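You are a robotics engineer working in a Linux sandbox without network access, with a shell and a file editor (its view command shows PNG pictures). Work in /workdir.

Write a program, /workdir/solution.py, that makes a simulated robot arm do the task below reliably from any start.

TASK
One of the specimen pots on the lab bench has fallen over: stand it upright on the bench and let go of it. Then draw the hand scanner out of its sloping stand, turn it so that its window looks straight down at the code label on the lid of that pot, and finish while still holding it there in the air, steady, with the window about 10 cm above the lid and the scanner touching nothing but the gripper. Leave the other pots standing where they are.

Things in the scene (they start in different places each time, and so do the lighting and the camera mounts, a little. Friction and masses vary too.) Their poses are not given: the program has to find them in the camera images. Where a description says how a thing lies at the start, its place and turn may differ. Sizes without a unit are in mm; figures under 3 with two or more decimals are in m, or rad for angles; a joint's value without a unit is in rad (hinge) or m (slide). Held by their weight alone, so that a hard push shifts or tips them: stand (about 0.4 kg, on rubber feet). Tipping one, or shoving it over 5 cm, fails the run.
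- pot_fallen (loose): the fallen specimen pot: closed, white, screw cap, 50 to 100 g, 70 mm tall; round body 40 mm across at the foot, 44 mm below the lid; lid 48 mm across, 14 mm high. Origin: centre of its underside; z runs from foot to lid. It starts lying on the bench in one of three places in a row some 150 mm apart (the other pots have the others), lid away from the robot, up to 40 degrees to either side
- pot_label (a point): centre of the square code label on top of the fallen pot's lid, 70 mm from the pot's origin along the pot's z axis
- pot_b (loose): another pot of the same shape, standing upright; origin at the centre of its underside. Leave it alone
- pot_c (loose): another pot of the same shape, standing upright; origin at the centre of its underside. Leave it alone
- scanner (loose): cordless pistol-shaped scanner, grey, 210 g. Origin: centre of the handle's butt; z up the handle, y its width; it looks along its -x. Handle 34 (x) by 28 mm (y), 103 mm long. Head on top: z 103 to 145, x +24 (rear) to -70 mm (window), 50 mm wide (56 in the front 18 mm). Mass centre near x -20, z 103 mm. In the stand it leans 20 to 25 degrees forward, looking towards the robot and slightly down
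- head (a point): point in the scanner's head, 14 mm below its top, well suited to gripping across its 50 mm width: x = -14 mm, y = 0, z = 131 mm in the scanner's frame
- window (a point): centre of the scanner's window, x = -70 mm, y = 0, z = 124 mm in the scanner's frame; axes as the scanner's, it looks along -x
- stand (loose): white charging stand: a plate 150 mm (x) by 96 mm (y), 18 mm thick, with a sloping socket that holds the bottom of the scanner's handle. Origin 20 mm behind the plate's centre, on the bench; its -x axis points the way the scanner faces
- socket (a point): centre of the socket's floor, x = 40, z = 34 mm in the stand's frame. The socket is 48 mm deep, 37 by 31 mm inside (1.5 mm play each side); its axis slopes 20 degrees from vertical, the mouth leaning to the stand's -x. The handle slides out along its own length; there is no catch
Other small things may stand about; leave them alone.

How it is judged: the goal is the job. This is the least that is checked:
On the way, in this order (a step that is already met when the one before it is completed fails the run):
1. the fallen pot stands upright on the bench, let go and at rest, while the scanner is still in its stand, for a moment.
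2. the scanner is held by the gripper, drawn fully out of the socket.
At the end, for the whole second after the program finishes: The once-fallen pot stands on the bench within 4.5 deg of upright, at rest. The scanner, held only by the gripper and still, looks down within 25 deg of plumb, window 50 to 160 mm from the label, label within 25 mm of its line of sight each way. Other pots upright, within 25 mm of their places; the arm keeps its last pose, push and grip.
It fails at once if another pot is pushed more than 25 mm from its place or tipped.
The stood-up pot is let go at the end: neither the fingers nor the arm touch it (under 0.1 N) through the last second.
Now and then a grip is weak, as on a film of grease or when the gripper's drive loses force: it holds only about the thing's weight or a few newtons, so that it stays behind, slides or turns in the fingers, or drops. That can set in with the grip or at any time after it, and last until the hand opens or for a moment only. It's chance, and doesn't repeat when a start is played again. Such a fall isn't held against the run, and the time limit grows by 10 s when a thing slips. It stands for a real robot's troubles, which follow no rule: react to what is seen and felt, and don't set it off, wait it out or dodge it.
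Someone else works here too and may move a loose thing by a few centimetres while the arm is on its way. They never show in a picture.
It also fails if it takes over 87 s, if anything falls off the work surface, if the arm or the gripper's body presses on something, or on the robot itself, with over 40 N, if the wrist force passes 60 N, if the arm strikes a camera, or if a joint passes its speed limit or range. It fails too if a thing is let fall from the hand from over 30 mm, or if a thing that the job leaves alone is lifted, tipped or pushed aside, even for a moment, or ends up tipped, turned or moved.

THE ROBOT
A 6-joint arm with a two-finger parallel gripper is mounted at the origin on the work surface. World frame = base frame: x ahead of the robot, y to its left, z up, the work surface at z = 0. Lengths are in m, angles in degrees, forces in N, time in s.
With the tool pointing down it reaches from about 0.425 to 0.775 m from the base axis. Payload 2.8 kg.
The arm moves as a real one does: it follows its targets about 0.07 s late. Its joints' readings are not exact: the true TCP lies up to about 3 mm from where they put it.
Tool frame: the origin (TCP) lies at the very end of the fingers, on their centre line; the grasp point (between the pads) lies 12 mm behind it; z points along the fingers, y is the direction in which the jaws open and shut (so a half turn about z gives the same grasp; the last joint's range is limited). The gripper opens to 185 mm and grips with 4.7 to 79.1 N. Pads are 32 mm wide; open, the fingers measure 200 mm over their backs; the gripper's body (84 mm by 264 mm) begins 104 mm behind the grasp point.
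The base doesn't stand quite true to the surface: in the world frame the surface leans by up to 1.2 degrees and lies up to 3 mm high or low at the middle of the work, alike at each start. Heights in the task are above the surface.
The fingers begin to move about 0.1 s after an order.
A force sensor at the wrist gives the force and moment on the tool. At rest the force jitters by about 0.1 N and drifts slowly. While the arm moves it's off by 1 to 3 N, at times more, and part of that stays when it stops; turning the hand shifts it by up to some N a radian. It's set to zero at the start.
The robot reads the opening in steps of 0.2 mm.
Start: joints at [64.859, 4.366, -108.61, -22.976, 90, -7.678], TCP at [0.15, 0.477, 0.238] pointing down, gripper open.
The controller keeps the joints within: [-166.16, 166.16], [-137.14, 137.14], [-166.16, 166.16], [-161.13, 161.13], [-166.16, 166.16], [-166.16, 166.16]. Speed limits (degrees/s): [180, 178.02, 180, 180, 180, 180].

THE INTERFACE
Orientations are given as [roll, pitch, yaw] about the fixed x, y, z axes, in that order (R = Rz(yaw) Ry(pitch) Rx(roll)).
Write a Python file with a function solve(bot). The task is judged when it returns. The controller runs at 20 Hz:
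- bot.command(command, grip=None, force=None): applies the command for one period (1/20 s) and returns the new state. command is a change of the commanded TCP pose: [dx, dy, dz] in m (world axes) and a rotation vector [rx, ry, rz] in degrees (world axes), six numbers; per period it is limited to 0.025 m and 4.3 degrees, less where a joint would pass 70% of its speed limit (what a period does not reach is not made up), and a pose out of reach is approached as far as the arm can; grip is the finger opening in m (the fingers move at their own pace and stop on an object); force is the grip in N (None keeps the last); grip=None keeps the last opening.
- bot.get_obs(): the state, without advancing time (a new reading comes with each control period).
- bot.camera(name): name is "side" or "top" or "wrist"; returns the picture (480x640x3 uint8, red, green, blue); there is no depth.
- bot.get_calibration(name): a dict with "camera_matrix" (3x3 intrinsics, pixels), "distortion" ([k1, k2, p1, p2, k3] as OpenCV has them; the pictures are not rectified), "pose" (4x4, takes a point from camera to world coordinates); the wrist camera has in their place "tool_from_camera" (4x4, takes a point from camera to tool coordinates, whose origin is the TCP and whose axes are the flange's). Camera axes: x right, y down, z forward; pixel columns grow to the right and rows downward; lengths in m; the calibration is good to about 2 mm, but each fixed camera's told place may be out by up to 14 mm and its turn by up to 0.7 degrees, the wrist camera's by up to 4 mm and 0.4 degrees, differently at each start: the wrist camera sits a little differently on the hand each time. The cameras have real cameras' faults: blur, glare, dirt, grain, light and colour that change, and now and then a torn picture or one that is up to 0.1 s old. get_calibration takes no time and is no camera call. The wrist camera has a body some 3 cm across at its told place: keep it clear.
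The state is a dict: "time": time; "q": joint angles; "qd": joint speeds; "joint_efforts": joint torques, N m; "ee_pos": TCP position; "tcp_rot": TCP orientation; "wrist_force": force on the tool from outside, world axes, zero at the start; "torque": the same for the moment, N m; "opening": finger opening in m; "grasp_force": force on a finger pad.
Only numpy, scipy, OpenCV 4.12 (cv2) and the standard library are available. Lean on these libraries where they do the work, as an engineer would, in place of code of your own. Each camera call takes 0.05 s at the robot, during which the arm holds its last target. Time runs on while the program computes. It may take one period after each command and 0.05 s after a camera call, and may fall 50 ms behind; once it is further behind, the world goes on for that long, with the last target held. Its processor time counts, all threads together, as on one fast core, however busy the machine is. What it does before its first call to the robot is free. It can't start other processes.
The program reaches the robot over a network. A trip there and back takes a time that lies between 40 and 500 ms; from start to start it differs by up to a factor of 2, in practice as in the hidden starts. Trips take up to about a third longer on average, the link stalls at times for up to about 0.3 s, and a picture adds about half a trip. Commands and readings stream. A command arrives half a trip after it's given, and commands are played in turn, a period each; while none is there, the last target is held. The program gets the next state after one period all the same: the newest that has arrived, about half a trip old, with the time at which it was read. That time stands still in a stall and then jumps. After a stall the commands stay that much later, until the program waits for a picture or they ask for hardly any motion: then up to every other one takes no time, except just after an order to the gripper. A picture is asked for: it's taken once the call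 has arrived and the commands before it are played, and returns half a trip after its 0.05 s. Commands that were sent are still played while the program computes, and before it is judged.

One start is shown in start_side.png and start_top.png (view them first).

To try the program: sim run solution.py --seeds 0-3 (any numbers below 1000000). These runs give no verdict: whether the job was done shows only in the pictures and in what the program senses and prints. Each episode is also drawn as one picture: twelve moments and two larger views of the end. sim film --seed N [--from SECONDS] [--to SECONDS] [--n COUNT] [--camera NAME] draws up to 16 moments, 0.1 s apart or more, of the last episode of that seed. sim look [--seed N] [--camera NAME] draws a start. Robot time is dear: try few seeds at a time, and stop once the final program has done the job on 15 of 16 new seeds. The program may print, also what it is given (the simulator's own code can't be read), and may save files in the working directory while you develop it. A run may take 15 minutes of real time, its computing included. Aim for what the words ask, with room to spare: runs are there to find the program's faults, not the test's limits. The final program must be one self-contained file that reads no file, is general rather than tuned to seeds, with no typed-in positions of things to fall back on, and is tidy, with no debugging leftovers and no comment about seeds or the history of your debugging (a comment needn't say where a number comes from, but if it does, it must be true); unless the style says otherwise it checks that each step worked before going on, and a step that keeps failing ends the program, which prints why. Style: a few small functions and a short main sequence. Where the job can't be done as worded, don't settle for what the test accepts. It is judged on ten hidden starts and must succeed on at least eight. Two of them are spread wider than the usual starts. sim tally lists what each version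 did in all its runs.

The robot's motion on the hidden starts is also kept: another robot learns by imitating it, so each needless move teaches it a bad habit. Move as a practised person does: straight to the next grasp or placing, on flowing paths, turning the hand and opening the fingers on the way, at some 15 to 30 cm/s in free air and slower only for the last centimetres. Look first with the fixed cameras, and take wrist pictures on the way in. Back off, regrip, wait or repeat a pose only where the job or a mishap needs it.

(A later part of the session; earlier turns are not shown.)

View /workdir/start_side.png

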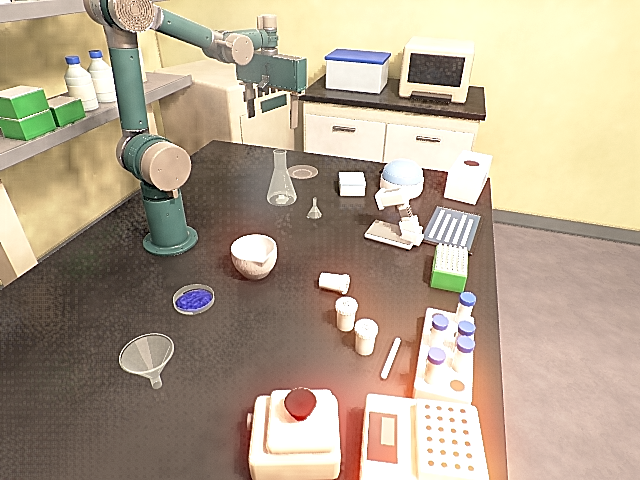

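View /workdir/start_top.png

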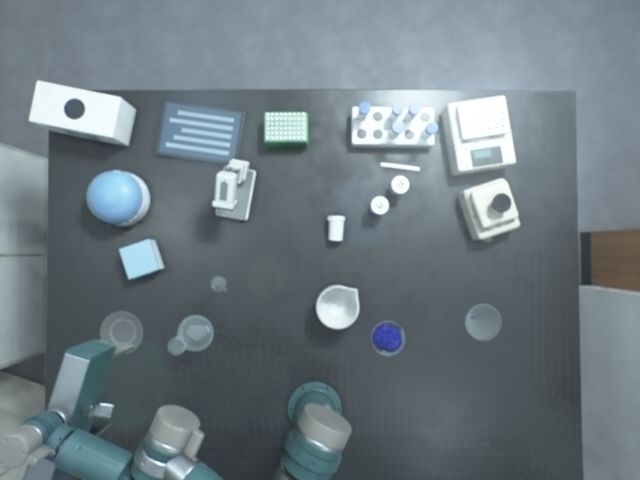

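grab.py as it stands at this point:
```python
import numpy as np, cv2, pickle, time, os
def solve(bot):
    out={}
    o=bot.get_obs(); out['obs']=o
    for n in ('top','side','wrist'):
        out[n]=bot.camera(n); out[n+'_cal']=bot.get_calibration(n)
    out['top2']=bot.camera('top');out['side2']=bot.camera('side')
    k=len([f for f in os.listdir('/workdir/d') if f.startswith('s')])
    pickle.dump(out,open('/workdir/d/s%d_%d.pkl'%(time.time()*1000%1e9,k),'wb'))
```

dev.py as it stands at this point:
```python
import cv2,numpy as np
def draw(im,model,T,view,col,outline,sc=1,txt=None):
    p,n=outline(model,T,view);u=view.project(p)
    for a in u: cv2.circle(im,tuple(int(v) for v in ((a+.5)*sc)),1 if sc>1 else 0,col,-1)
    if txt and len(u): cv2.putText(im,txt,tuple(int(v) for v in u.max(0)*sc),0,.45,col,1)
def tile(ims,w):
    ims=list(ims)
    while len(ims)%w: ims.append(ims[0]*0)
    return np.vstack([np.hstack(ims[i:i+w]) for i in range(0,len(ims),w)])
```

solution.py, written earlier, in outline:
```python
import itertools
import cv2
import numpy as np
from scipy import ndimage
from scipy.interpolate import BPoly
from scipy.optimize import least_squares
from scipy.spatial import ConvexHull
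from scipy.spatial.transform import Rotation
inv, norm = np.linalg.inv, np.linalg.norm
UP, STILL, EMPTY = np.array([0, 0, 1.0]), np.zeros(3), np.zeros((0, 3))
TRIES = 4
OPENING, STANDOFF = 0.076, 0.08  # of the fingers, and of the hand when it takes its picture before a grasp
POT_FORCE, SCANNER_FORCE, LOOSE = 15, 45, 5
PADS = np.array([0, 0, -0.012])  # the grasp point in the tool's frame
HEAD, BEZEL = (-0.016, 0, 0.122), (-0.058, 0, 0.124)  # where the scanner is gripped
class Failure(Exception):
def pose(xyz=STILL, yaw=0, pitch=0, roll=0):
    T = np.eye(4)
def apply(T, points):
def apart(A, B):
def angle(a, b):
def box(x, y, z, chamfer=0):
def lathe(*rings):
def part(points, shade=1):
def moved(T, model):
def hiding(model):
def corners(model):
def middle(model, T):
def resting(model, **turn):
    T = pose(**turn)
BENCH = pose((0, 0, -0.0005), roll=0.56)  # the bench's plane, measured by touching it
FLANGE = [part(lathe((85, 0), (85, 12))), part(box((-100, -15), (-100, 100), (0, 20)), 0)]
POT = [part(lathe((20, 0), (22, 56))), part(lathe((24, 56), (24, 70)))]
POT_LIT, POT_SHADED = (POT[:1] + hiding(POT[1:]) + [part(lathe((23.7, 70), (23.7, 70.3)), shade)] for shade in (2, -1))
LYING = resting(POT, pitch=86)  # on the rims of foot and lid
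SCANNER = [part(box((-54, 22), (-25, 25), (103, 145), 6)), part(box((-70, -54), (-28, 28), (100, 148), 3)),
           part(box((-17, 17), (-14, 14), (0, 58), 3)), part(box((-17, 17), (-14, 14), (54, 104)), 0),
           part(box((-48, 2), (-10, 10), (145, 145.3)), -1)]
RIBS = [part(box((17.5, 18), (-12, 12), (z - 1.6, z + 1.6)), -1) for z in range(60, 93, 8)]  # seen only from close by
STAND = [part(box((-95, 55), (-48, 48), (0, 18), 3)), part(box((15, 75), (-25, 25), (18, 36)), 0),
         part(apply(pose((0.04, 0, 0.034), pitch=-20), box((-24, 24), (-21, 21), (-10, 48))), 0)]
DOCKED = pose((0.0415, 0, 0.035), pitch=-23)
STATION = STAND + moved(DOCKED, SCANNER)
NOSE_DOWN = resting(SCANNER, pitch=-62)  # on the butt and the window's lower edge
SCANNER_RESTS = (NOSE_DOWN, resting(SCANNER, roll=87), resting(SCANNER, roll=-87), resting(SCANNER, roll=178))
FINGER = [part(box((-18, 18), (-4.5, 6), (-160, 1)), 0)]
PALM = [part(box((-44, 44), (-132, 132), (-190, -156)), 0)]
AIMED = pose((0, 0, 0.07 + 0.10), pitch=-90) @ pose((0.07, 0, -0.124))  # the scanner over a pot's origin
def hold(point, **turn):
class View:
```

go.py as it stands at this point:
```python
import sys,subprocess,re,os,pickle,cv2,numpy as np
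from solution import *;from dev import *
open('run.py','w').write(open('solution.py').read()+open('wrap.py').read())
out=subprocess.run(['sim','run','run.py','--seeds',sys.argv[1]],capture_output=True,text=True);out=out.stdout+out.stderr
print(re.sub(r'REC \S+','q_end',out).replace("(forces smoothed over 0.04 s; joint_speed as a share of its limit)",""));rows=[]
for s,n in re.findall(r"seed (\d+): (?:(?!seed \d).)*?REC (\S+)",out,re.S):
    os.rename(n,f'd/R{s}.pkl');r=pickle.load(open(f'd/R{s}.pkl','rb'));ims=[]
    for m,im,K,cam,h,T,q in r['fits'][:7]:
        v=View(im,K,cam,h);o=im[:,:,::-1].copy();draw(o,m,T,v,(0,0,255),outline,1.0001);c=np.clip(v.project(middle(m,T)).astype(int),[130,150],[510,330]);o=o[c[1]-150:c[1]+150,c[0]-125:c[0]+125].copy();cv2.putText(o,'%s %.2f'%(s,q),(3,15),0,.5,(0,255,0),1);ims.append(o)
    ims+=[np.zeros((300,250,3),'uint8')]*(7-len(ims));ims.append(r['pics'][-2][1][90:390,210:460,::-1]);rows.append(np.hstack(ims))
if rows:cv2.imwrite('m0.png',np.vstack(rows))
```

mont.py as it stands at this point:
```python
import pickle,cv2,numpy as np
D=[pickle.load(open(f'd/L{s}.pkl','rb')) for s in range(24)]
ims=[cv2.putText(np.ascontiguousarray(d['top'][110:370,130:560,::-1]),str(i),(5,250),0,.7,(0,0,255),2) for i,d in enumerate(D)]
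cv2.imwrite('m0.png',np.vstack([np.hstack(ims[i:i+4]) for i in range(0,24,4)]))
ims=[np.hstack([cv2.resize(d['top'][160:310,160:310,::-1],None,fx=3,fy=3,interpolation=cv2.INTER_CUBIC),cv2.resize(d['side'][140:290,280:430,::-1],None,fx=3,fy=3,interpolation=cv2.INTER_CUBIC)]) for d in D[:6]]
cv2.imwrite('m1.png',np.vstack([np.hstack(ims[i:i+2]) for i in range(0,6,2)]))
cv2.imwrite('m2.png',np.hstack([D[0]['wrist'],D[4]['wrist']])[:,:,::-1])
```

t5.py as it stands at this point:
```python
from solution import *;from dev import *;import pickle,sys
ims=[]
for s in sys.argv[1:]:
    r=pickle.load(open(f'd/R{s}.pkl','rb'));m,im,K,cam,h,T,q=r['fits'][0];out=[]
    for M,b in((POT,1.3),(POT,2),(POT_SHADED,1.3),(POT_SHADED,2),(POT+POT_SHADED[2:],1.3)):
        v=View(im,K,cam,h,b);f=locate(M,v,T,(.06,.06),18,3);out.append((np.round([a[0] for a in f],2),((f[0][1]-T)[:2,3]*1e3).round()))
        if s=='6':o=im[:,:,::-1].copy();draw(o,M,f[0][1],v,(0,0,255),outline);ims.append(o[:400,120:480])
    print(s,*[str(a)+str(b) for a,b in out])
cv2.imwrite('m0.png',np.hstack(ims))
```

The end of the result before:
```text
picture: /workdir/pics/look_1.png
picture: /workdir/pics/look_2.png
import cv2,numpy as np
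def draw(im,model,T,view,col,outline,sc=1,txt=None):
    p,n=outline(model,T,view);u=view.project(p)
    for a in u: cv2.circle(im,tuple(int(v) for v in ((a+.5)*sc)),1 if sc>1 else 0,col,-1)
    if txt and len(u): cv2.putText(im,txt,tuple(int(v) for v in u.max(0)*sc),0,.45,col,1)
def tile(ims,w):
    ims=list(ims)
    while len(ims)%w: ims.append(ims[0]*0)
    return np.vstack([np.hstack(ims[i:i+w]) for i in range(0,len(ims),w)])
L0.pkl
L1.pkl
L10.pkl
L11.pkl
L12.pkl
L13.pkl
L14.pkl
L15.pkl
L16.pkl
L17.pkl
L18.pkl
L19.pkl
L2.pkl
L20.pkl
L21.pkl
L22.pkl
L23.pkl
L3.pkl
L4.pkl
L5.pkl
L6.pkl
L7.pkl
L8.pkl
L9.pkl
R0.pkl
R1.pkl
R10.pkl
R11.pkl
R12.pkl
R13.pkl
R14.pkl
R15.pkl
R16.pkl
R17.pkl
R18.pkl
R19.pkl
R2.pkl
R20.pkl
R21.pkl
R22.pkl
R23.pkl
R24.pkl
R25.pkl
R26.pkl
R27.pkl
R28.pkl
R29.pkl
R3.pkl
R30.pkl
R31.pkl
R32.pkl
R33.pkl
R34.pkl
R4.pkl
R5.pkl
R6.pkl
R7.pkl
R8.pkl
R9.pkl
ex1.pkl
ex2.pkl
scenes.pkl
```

```bash
cd /workdir && python3 go.py 102 | grep -v "other\|pot_grasp"; python3 - <<'E'
import pickle
for n in ('d/L0.pkl','d/R102.pkl','d/scenes.pkl'):
    try:
        r=pickle.load(open(n,'rb'));print(n,type(r),r.keys() if isinstance(r,dict) else len(r))
    except Exception as e:print(n,e)
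E
```

View /workdir/pics/look_1.png

View /workdir/pics/look_2.png

```text
seed 102: stopped at 9.89 s: the arm or the gripper's body pressed on something with over 40 N (gripper body/arm wrist3 on powder_funnel_near7_c14) (9.89 s, 1.18 s of it while the program computed)
  peaks : {'wrist_N': 31.61, 'joint_speed': 0.38}; upsets: ['pot_fallen was moved 26 mm at 4.2 s']
  printed:
      5.8 locate POT q=[0.82, 0.27] shift=[-26.   3.   0.] turn=0.3
      7.4 grip True open=42.3 F=15.0 lean=17
seed 102 drawn, picture: /workdir/pics/film_76_102.png
1 run

d/L0.pkl <class 'dict'> dict_keys(['obs', 'top', 'top_cal', 'side', 'side_cal', 'wrist', 'wrist_cal', 'top2', 'side2'])
d/R102.pkl [Errno 2] No such file or directory: 'd/R102.pkl'
d/scenes.pkl <class 'list'> 24
```

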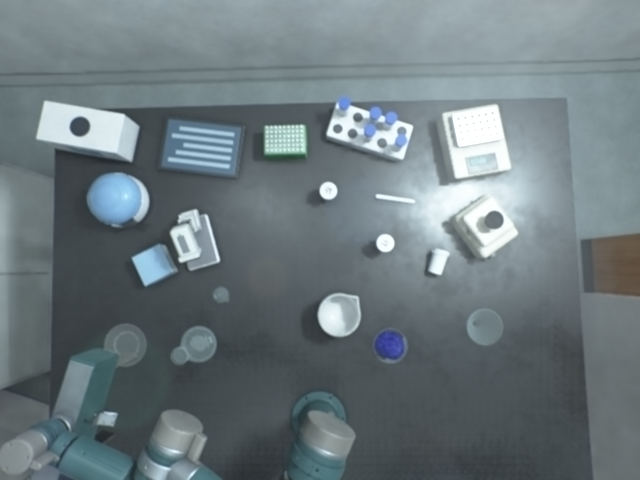

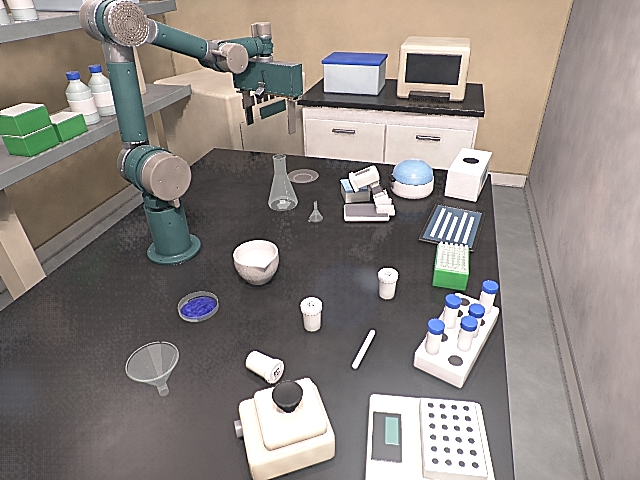

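```bash
cd /workdir && ls *.py; cat > grab.py <<'E'
import pickle,time,os
def solve(bot):
    r=dict(obs=bot.get_obs())
    for n in ('top','side'):
        r[n]=bot.camera(n);r[n+'_cal']=bot.get_calibration(n)
    n='/workdir/d/g%d_%d.pkl'%(time.time()*1e3%1e10,os.getpid());pickle.dump(r,open(n,'wb'));print('REC',n)
E
sim run grab.py --seeds 100-103 > o.txt; python3 - <<'E'
import re,os
for s,n in re.findall(r"seed (\d+): (?:(?!seed \d).)*?REC (\S+)",open('o.txt').read(),re.S):os.rename(n,f'd/L{s}.pkl')
E
cat > t9.py <<'E'
import pickle,os,sys,cv2,numpy as np
from solution import *;from dev import *
import solution as S
def load(s):
    if os.path.exists(f'd/L{s}.pkl'):
        r=pickle.load(open(f'd/L{s}.pkl','rb'));return {n:(r[n],r[n+'_cal']) for n in('top','side')}
    r=pickle.load(open(f'd/R{s}.pkl','rb'));return {p[0]:(p[1],p[2]) for p in r['pics'][:2]}
class A:
    def __init__(s,d):s.d=d
    def look(s,n):
        im,c=s.d[n];K=c['camera_matrix'];return View(cv2.undistort(im,K,c['distortion']),K,c['pose'])
def scene(s):
    a=A(load(s));sc=Scene(a);return sc,a.look('top').shifted(sc.top_error),a.look('side').shifted(sc.side_error)
def overlay(H,top):
    y, x = np.indices(Space.SHAPE) * Space.CELL + Space.ORIGIN[::-1, None, None]
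    im=sample(top.image,top.project(np.dstack([x,y,0*x+.02])))[:,:,::-1]
    f=lambda a:np.ascontiguousarray(a.swapaxes(0,1)[::-1,::-1][20:,30:-30])
    im=cv2.resize(f(im),None,fx=2,fy=2);H=cv2.resize(f(H),None,fx=2,fy=2,interpolation=0)
    lab,n=ndimage.label(H>0)
    cs,_=cv2.findContours((H>0).astype('uint8'),cv2.RETR_LIST,cv2.CHAIN_APPROX_NONE);cv2.drawContours(im,cs,-1,(0,0,255),1)
    for i in range(1,n+1):
        c=ndimage.center_of_mass(lab==i);cv2.putText(im,'%d'%(H[lab==i].max()*100),(int(c[1])-6,int(c[0])+4),0,.45,(0,255,0),1)
    return im
if __name__=='__main__':
    seeds=list(range(35))+[100,101,102,103];D={}
    for s in seeds:
        sc,top,side=scene(s);D[s]=(sc,top,side)
    pickle.dump(D,open('d/all.pkl','wb'))
    for k in range(0,len(seeds),12):
        ims=[]
        for s in seeds[k:k+12]:
            o=overlay(D[s][0].heights,D[s][1]);cv2.putText(o,str(s),(3,15),0,.6,(0,255,255),2);ims.append(o)
        cv2.imwrite(f'c{k//12}.png',tile(ims,3))
E
export OMP_NUM_THREADS=1 OPENBLAS_NUM_THREADS=1; python3 t9.py
```

```text
dbg.py
dev.py
ex.py
ex2.py
fk.py
go.py
grab.py
mont.py
off.py
rib.py
run.py
solution.py
t1.py
t2.py
t3.py
t4.py
t5.py
t6.py
t7.py
t8.py
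tri.py
vis.py
wrap.py
```

View /workdir/c3.png

View /workdir/c0.png

View /workdir/c1.png

View /workdir/c2.png

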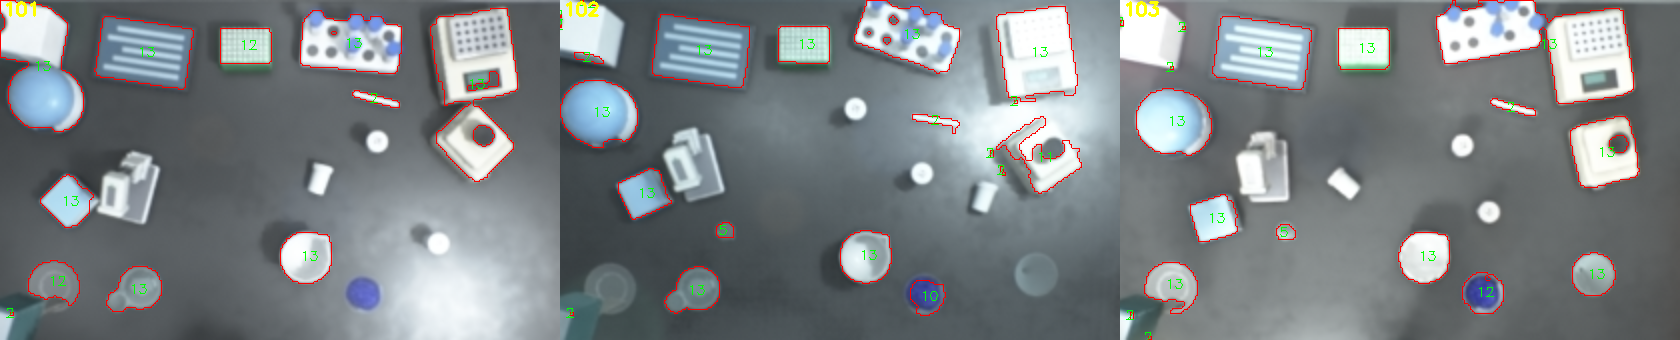

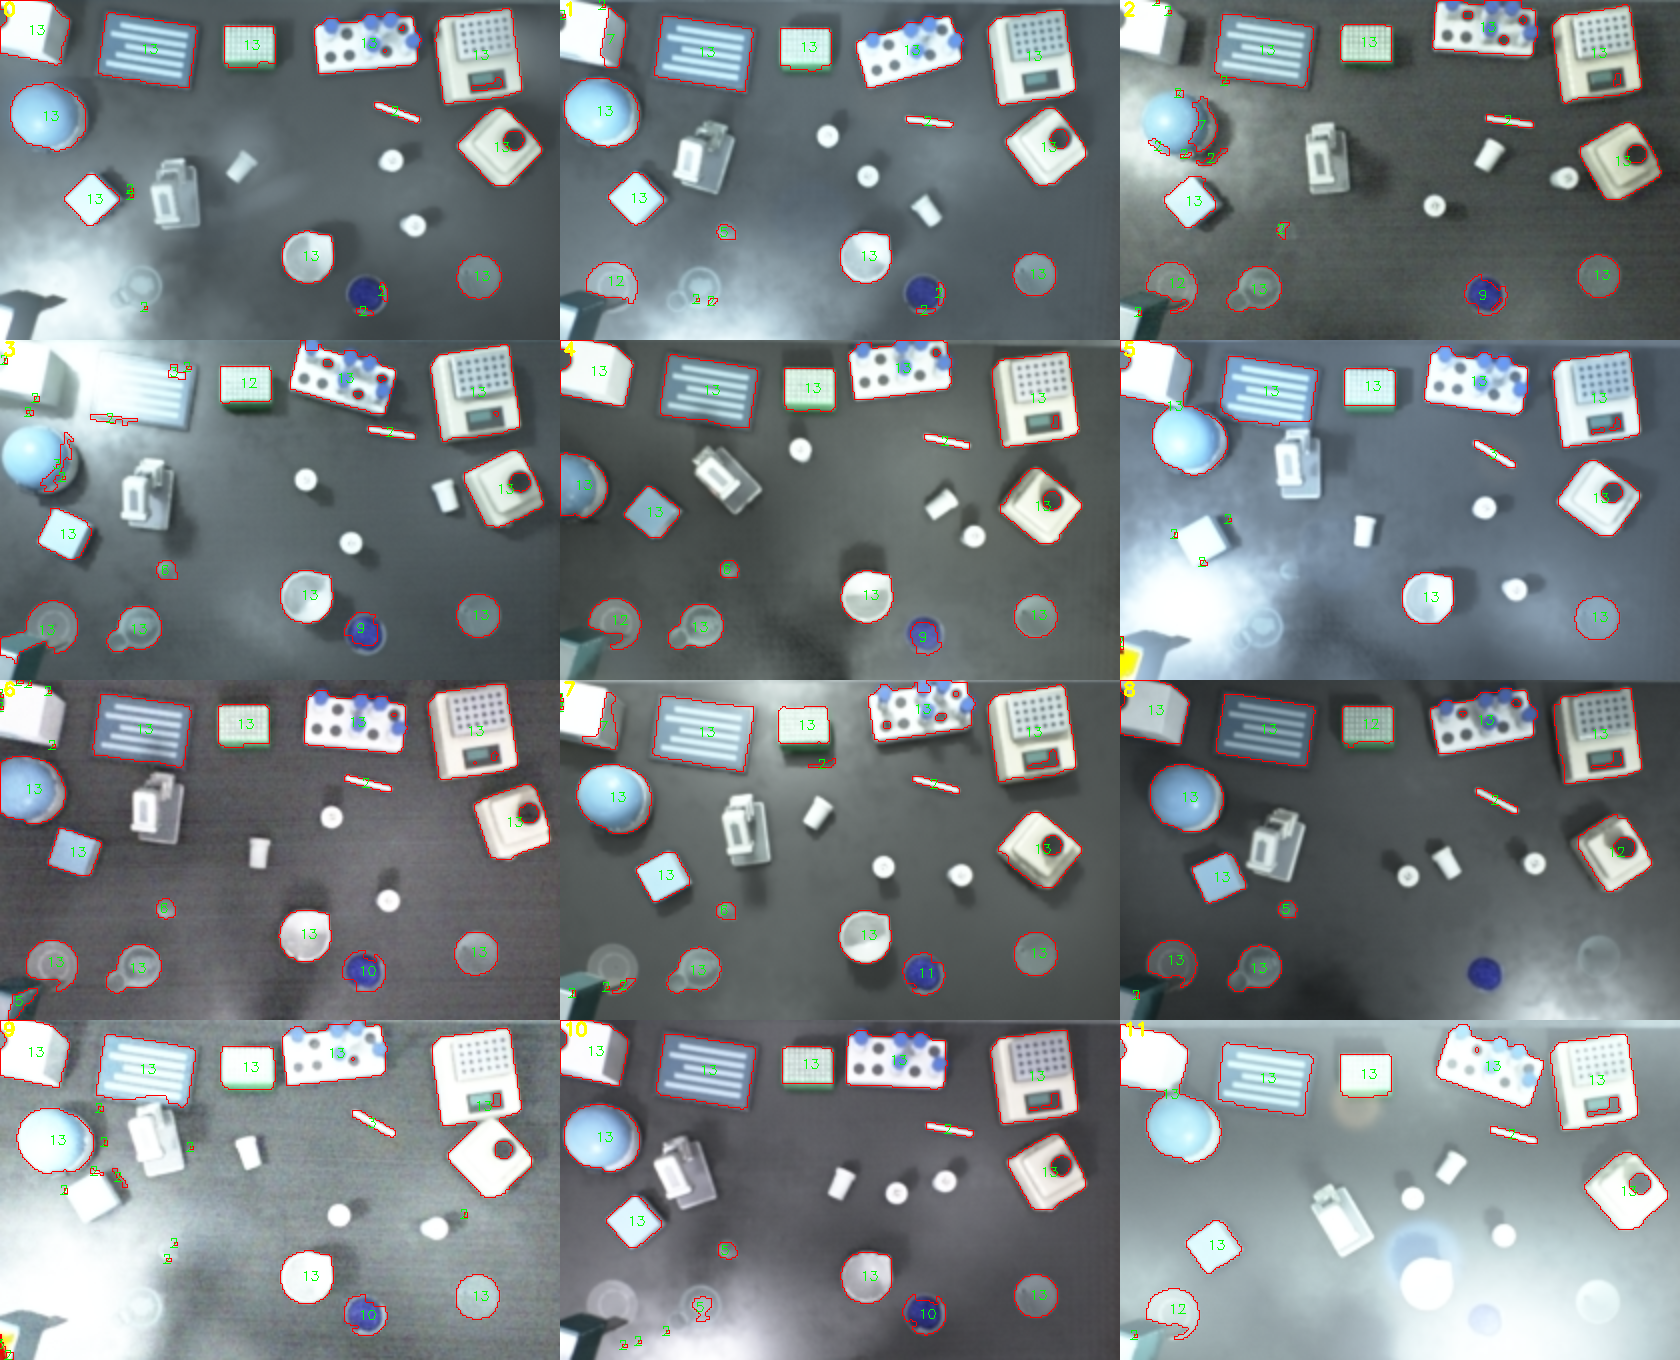

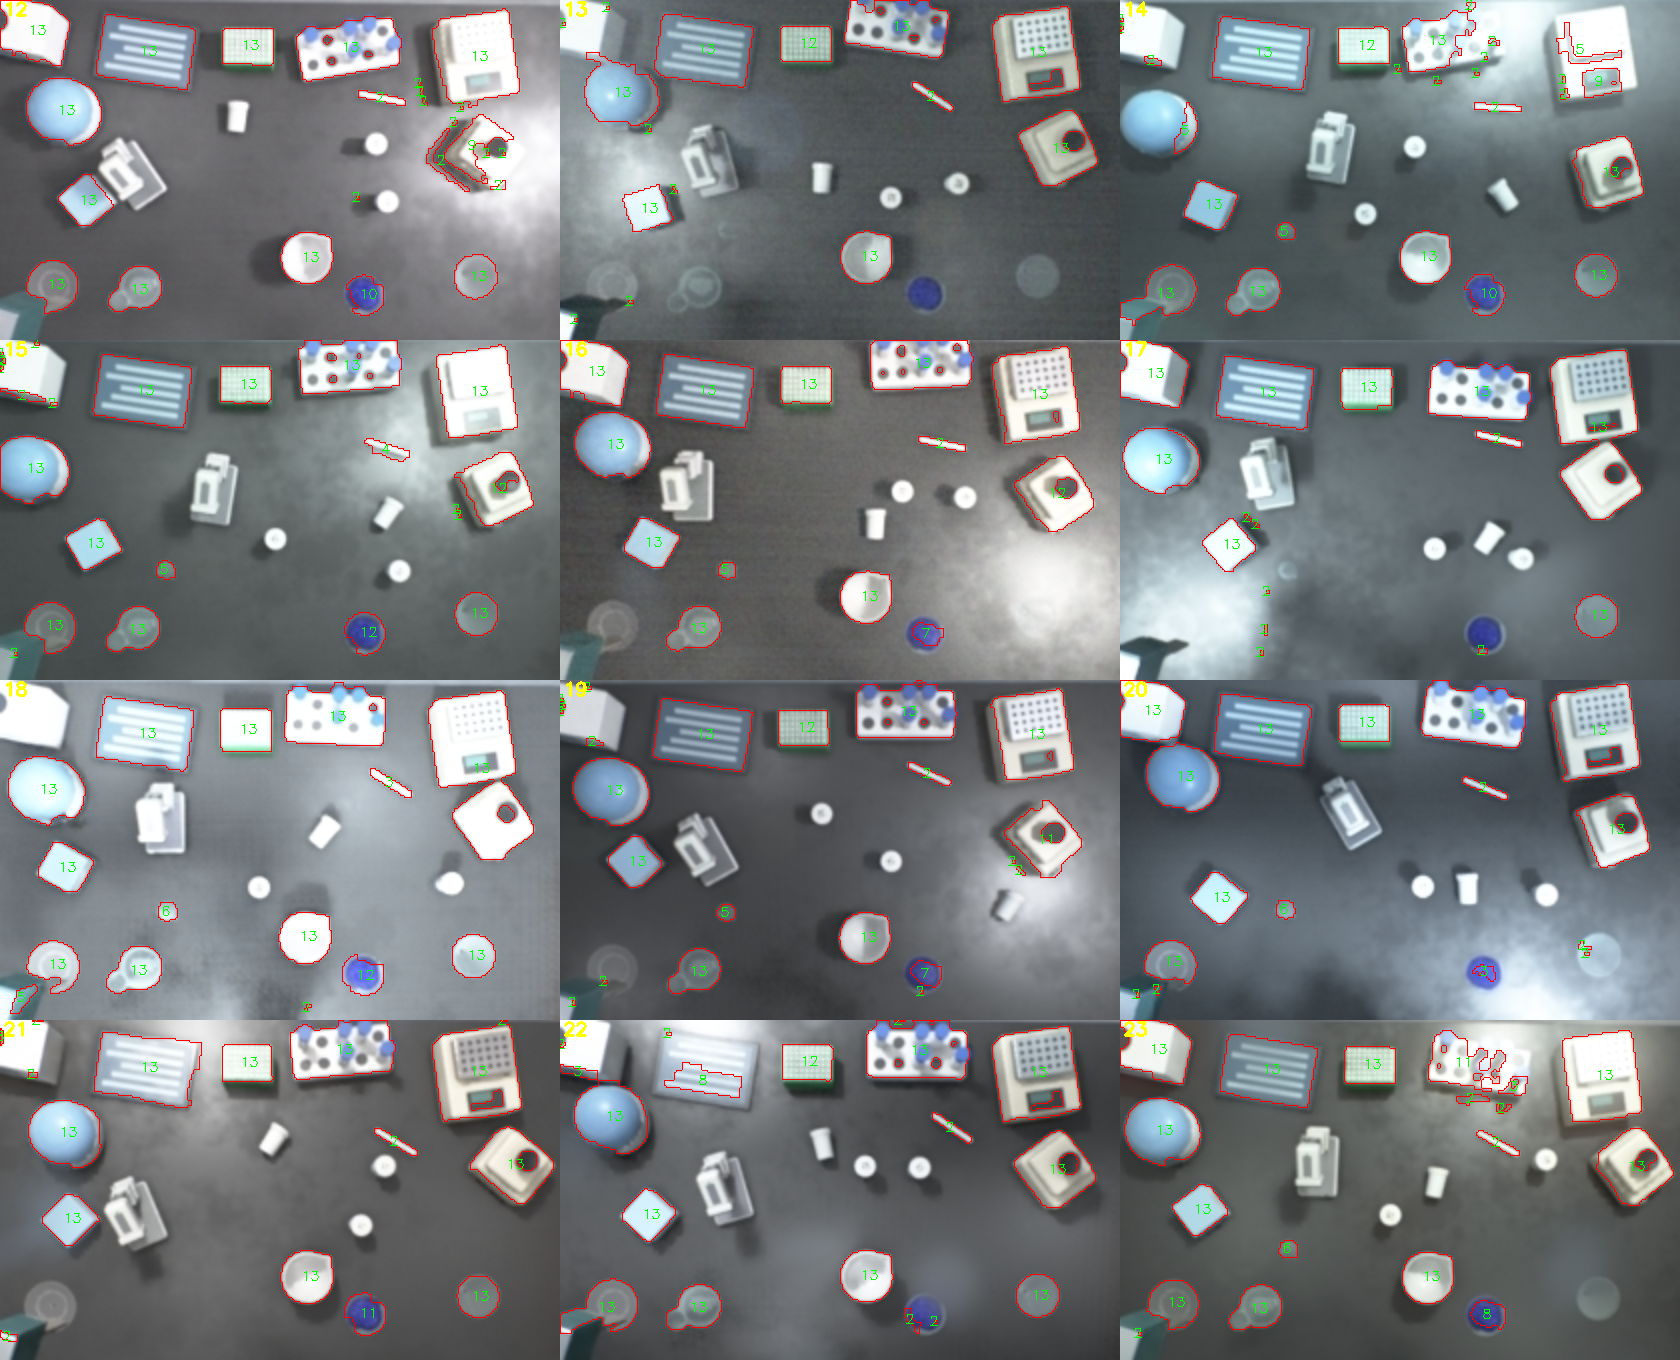

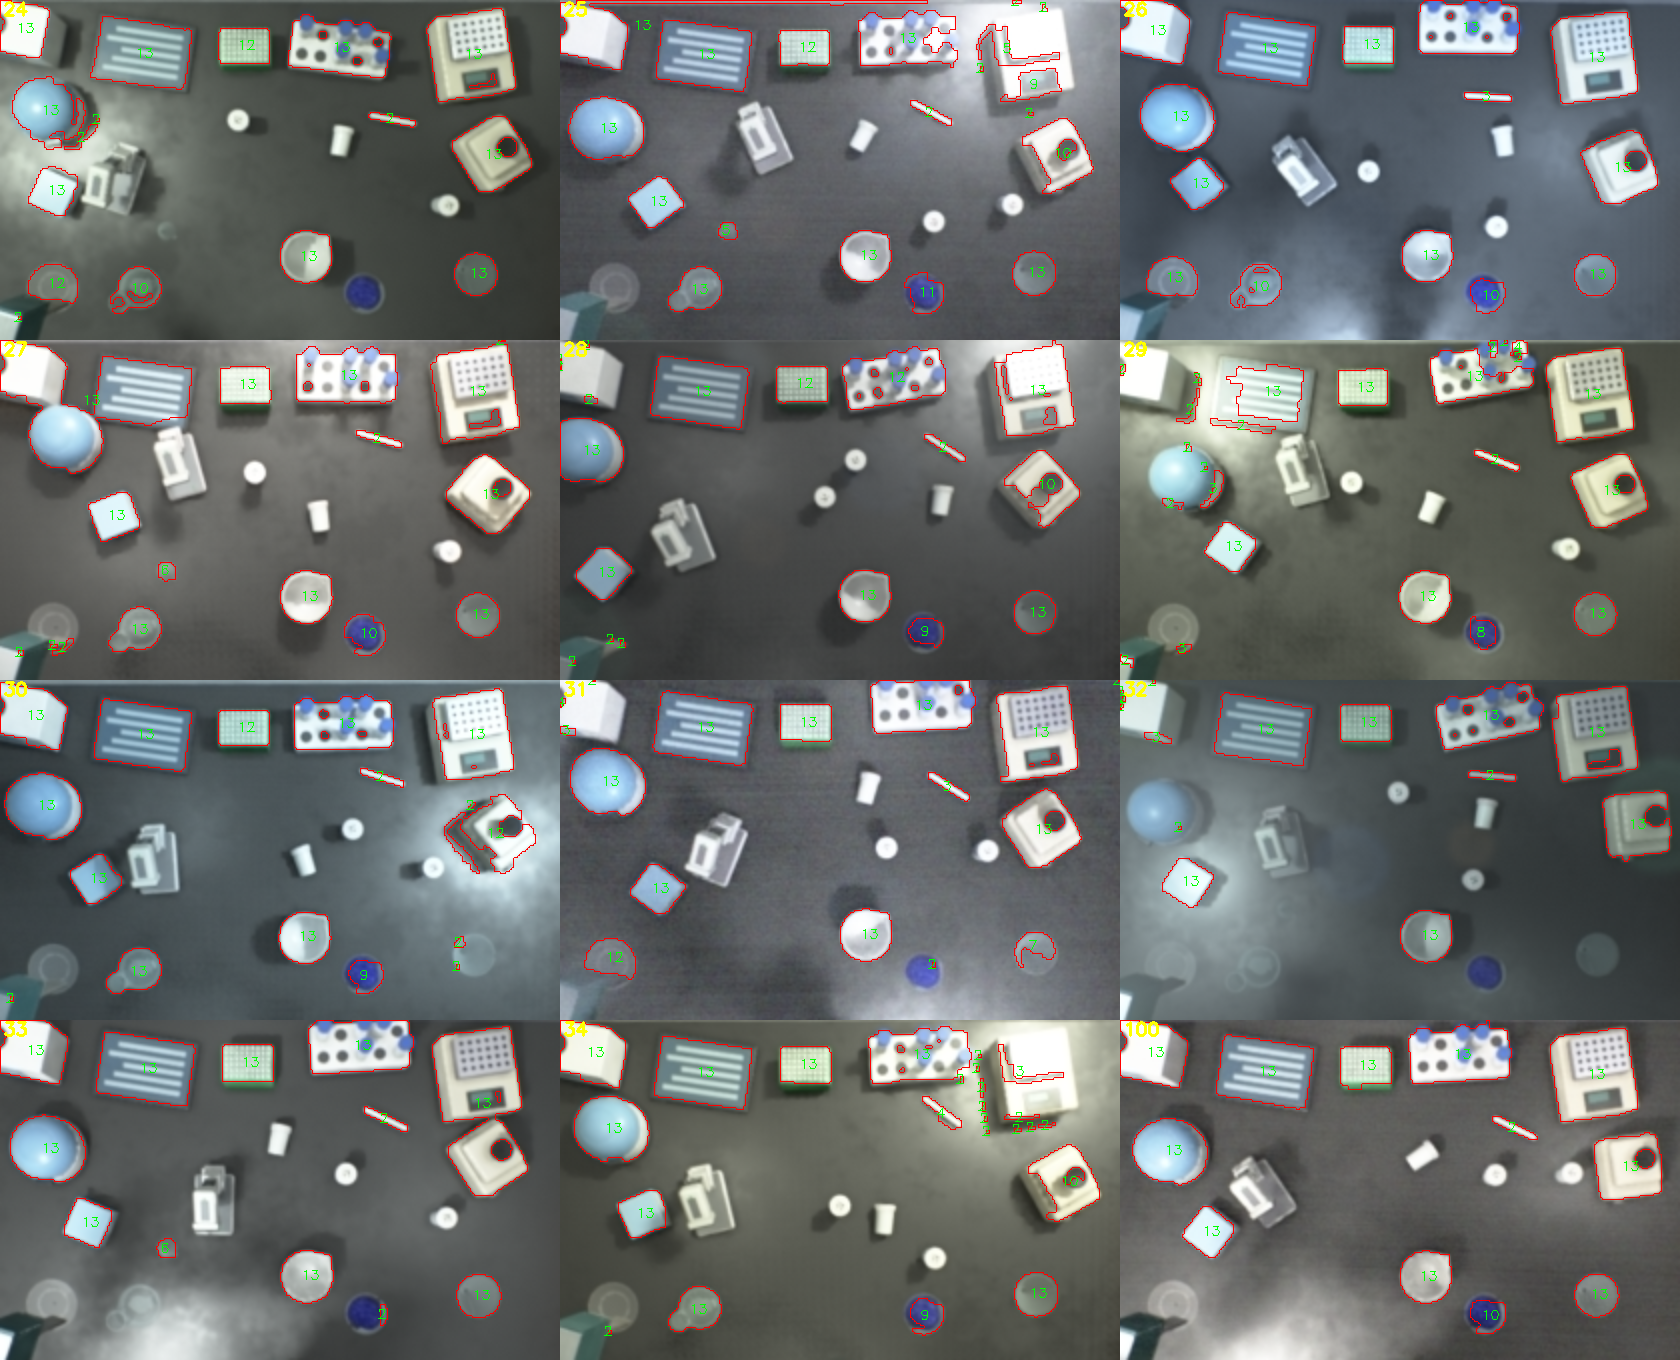

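```bash
cd /workdir && cat > t10.py <<'E'
import pickle,sys
from solution import *;from dev import *
D=pickle.load(open('d/all.pkl','rb'))
ims=[]
for s in (0,5,8,9,11,13,16,17,19,20,32,101):
    o=D[s][2].image[100:,:,::-1].copy();cv2.putText(o,str(s),(3,15),0,.6,(0,255,255),2);ims.append(o)
cv2.imwrite('c0.png',tile(ims,3));print(D[0][1].eye,D[0][2].eye,D[0][1].K,D[0][2].K)
E
python3 t10.py
```

View /workdir/c0.png

```text
[ 0.44930851 -0.02777689  1.25206133] [ 0.76023407 -0.94626966  0.72384335] [[426.42666667   0.         319.5       ]
 [  0.         426.42666667 239.5       ]
 [  0.           0.           1.        ]] [[431.4          0.         329.14666667]
 [  0.         430.93333333 240.1       ]
 [  0.           0.           1.        ]]
```

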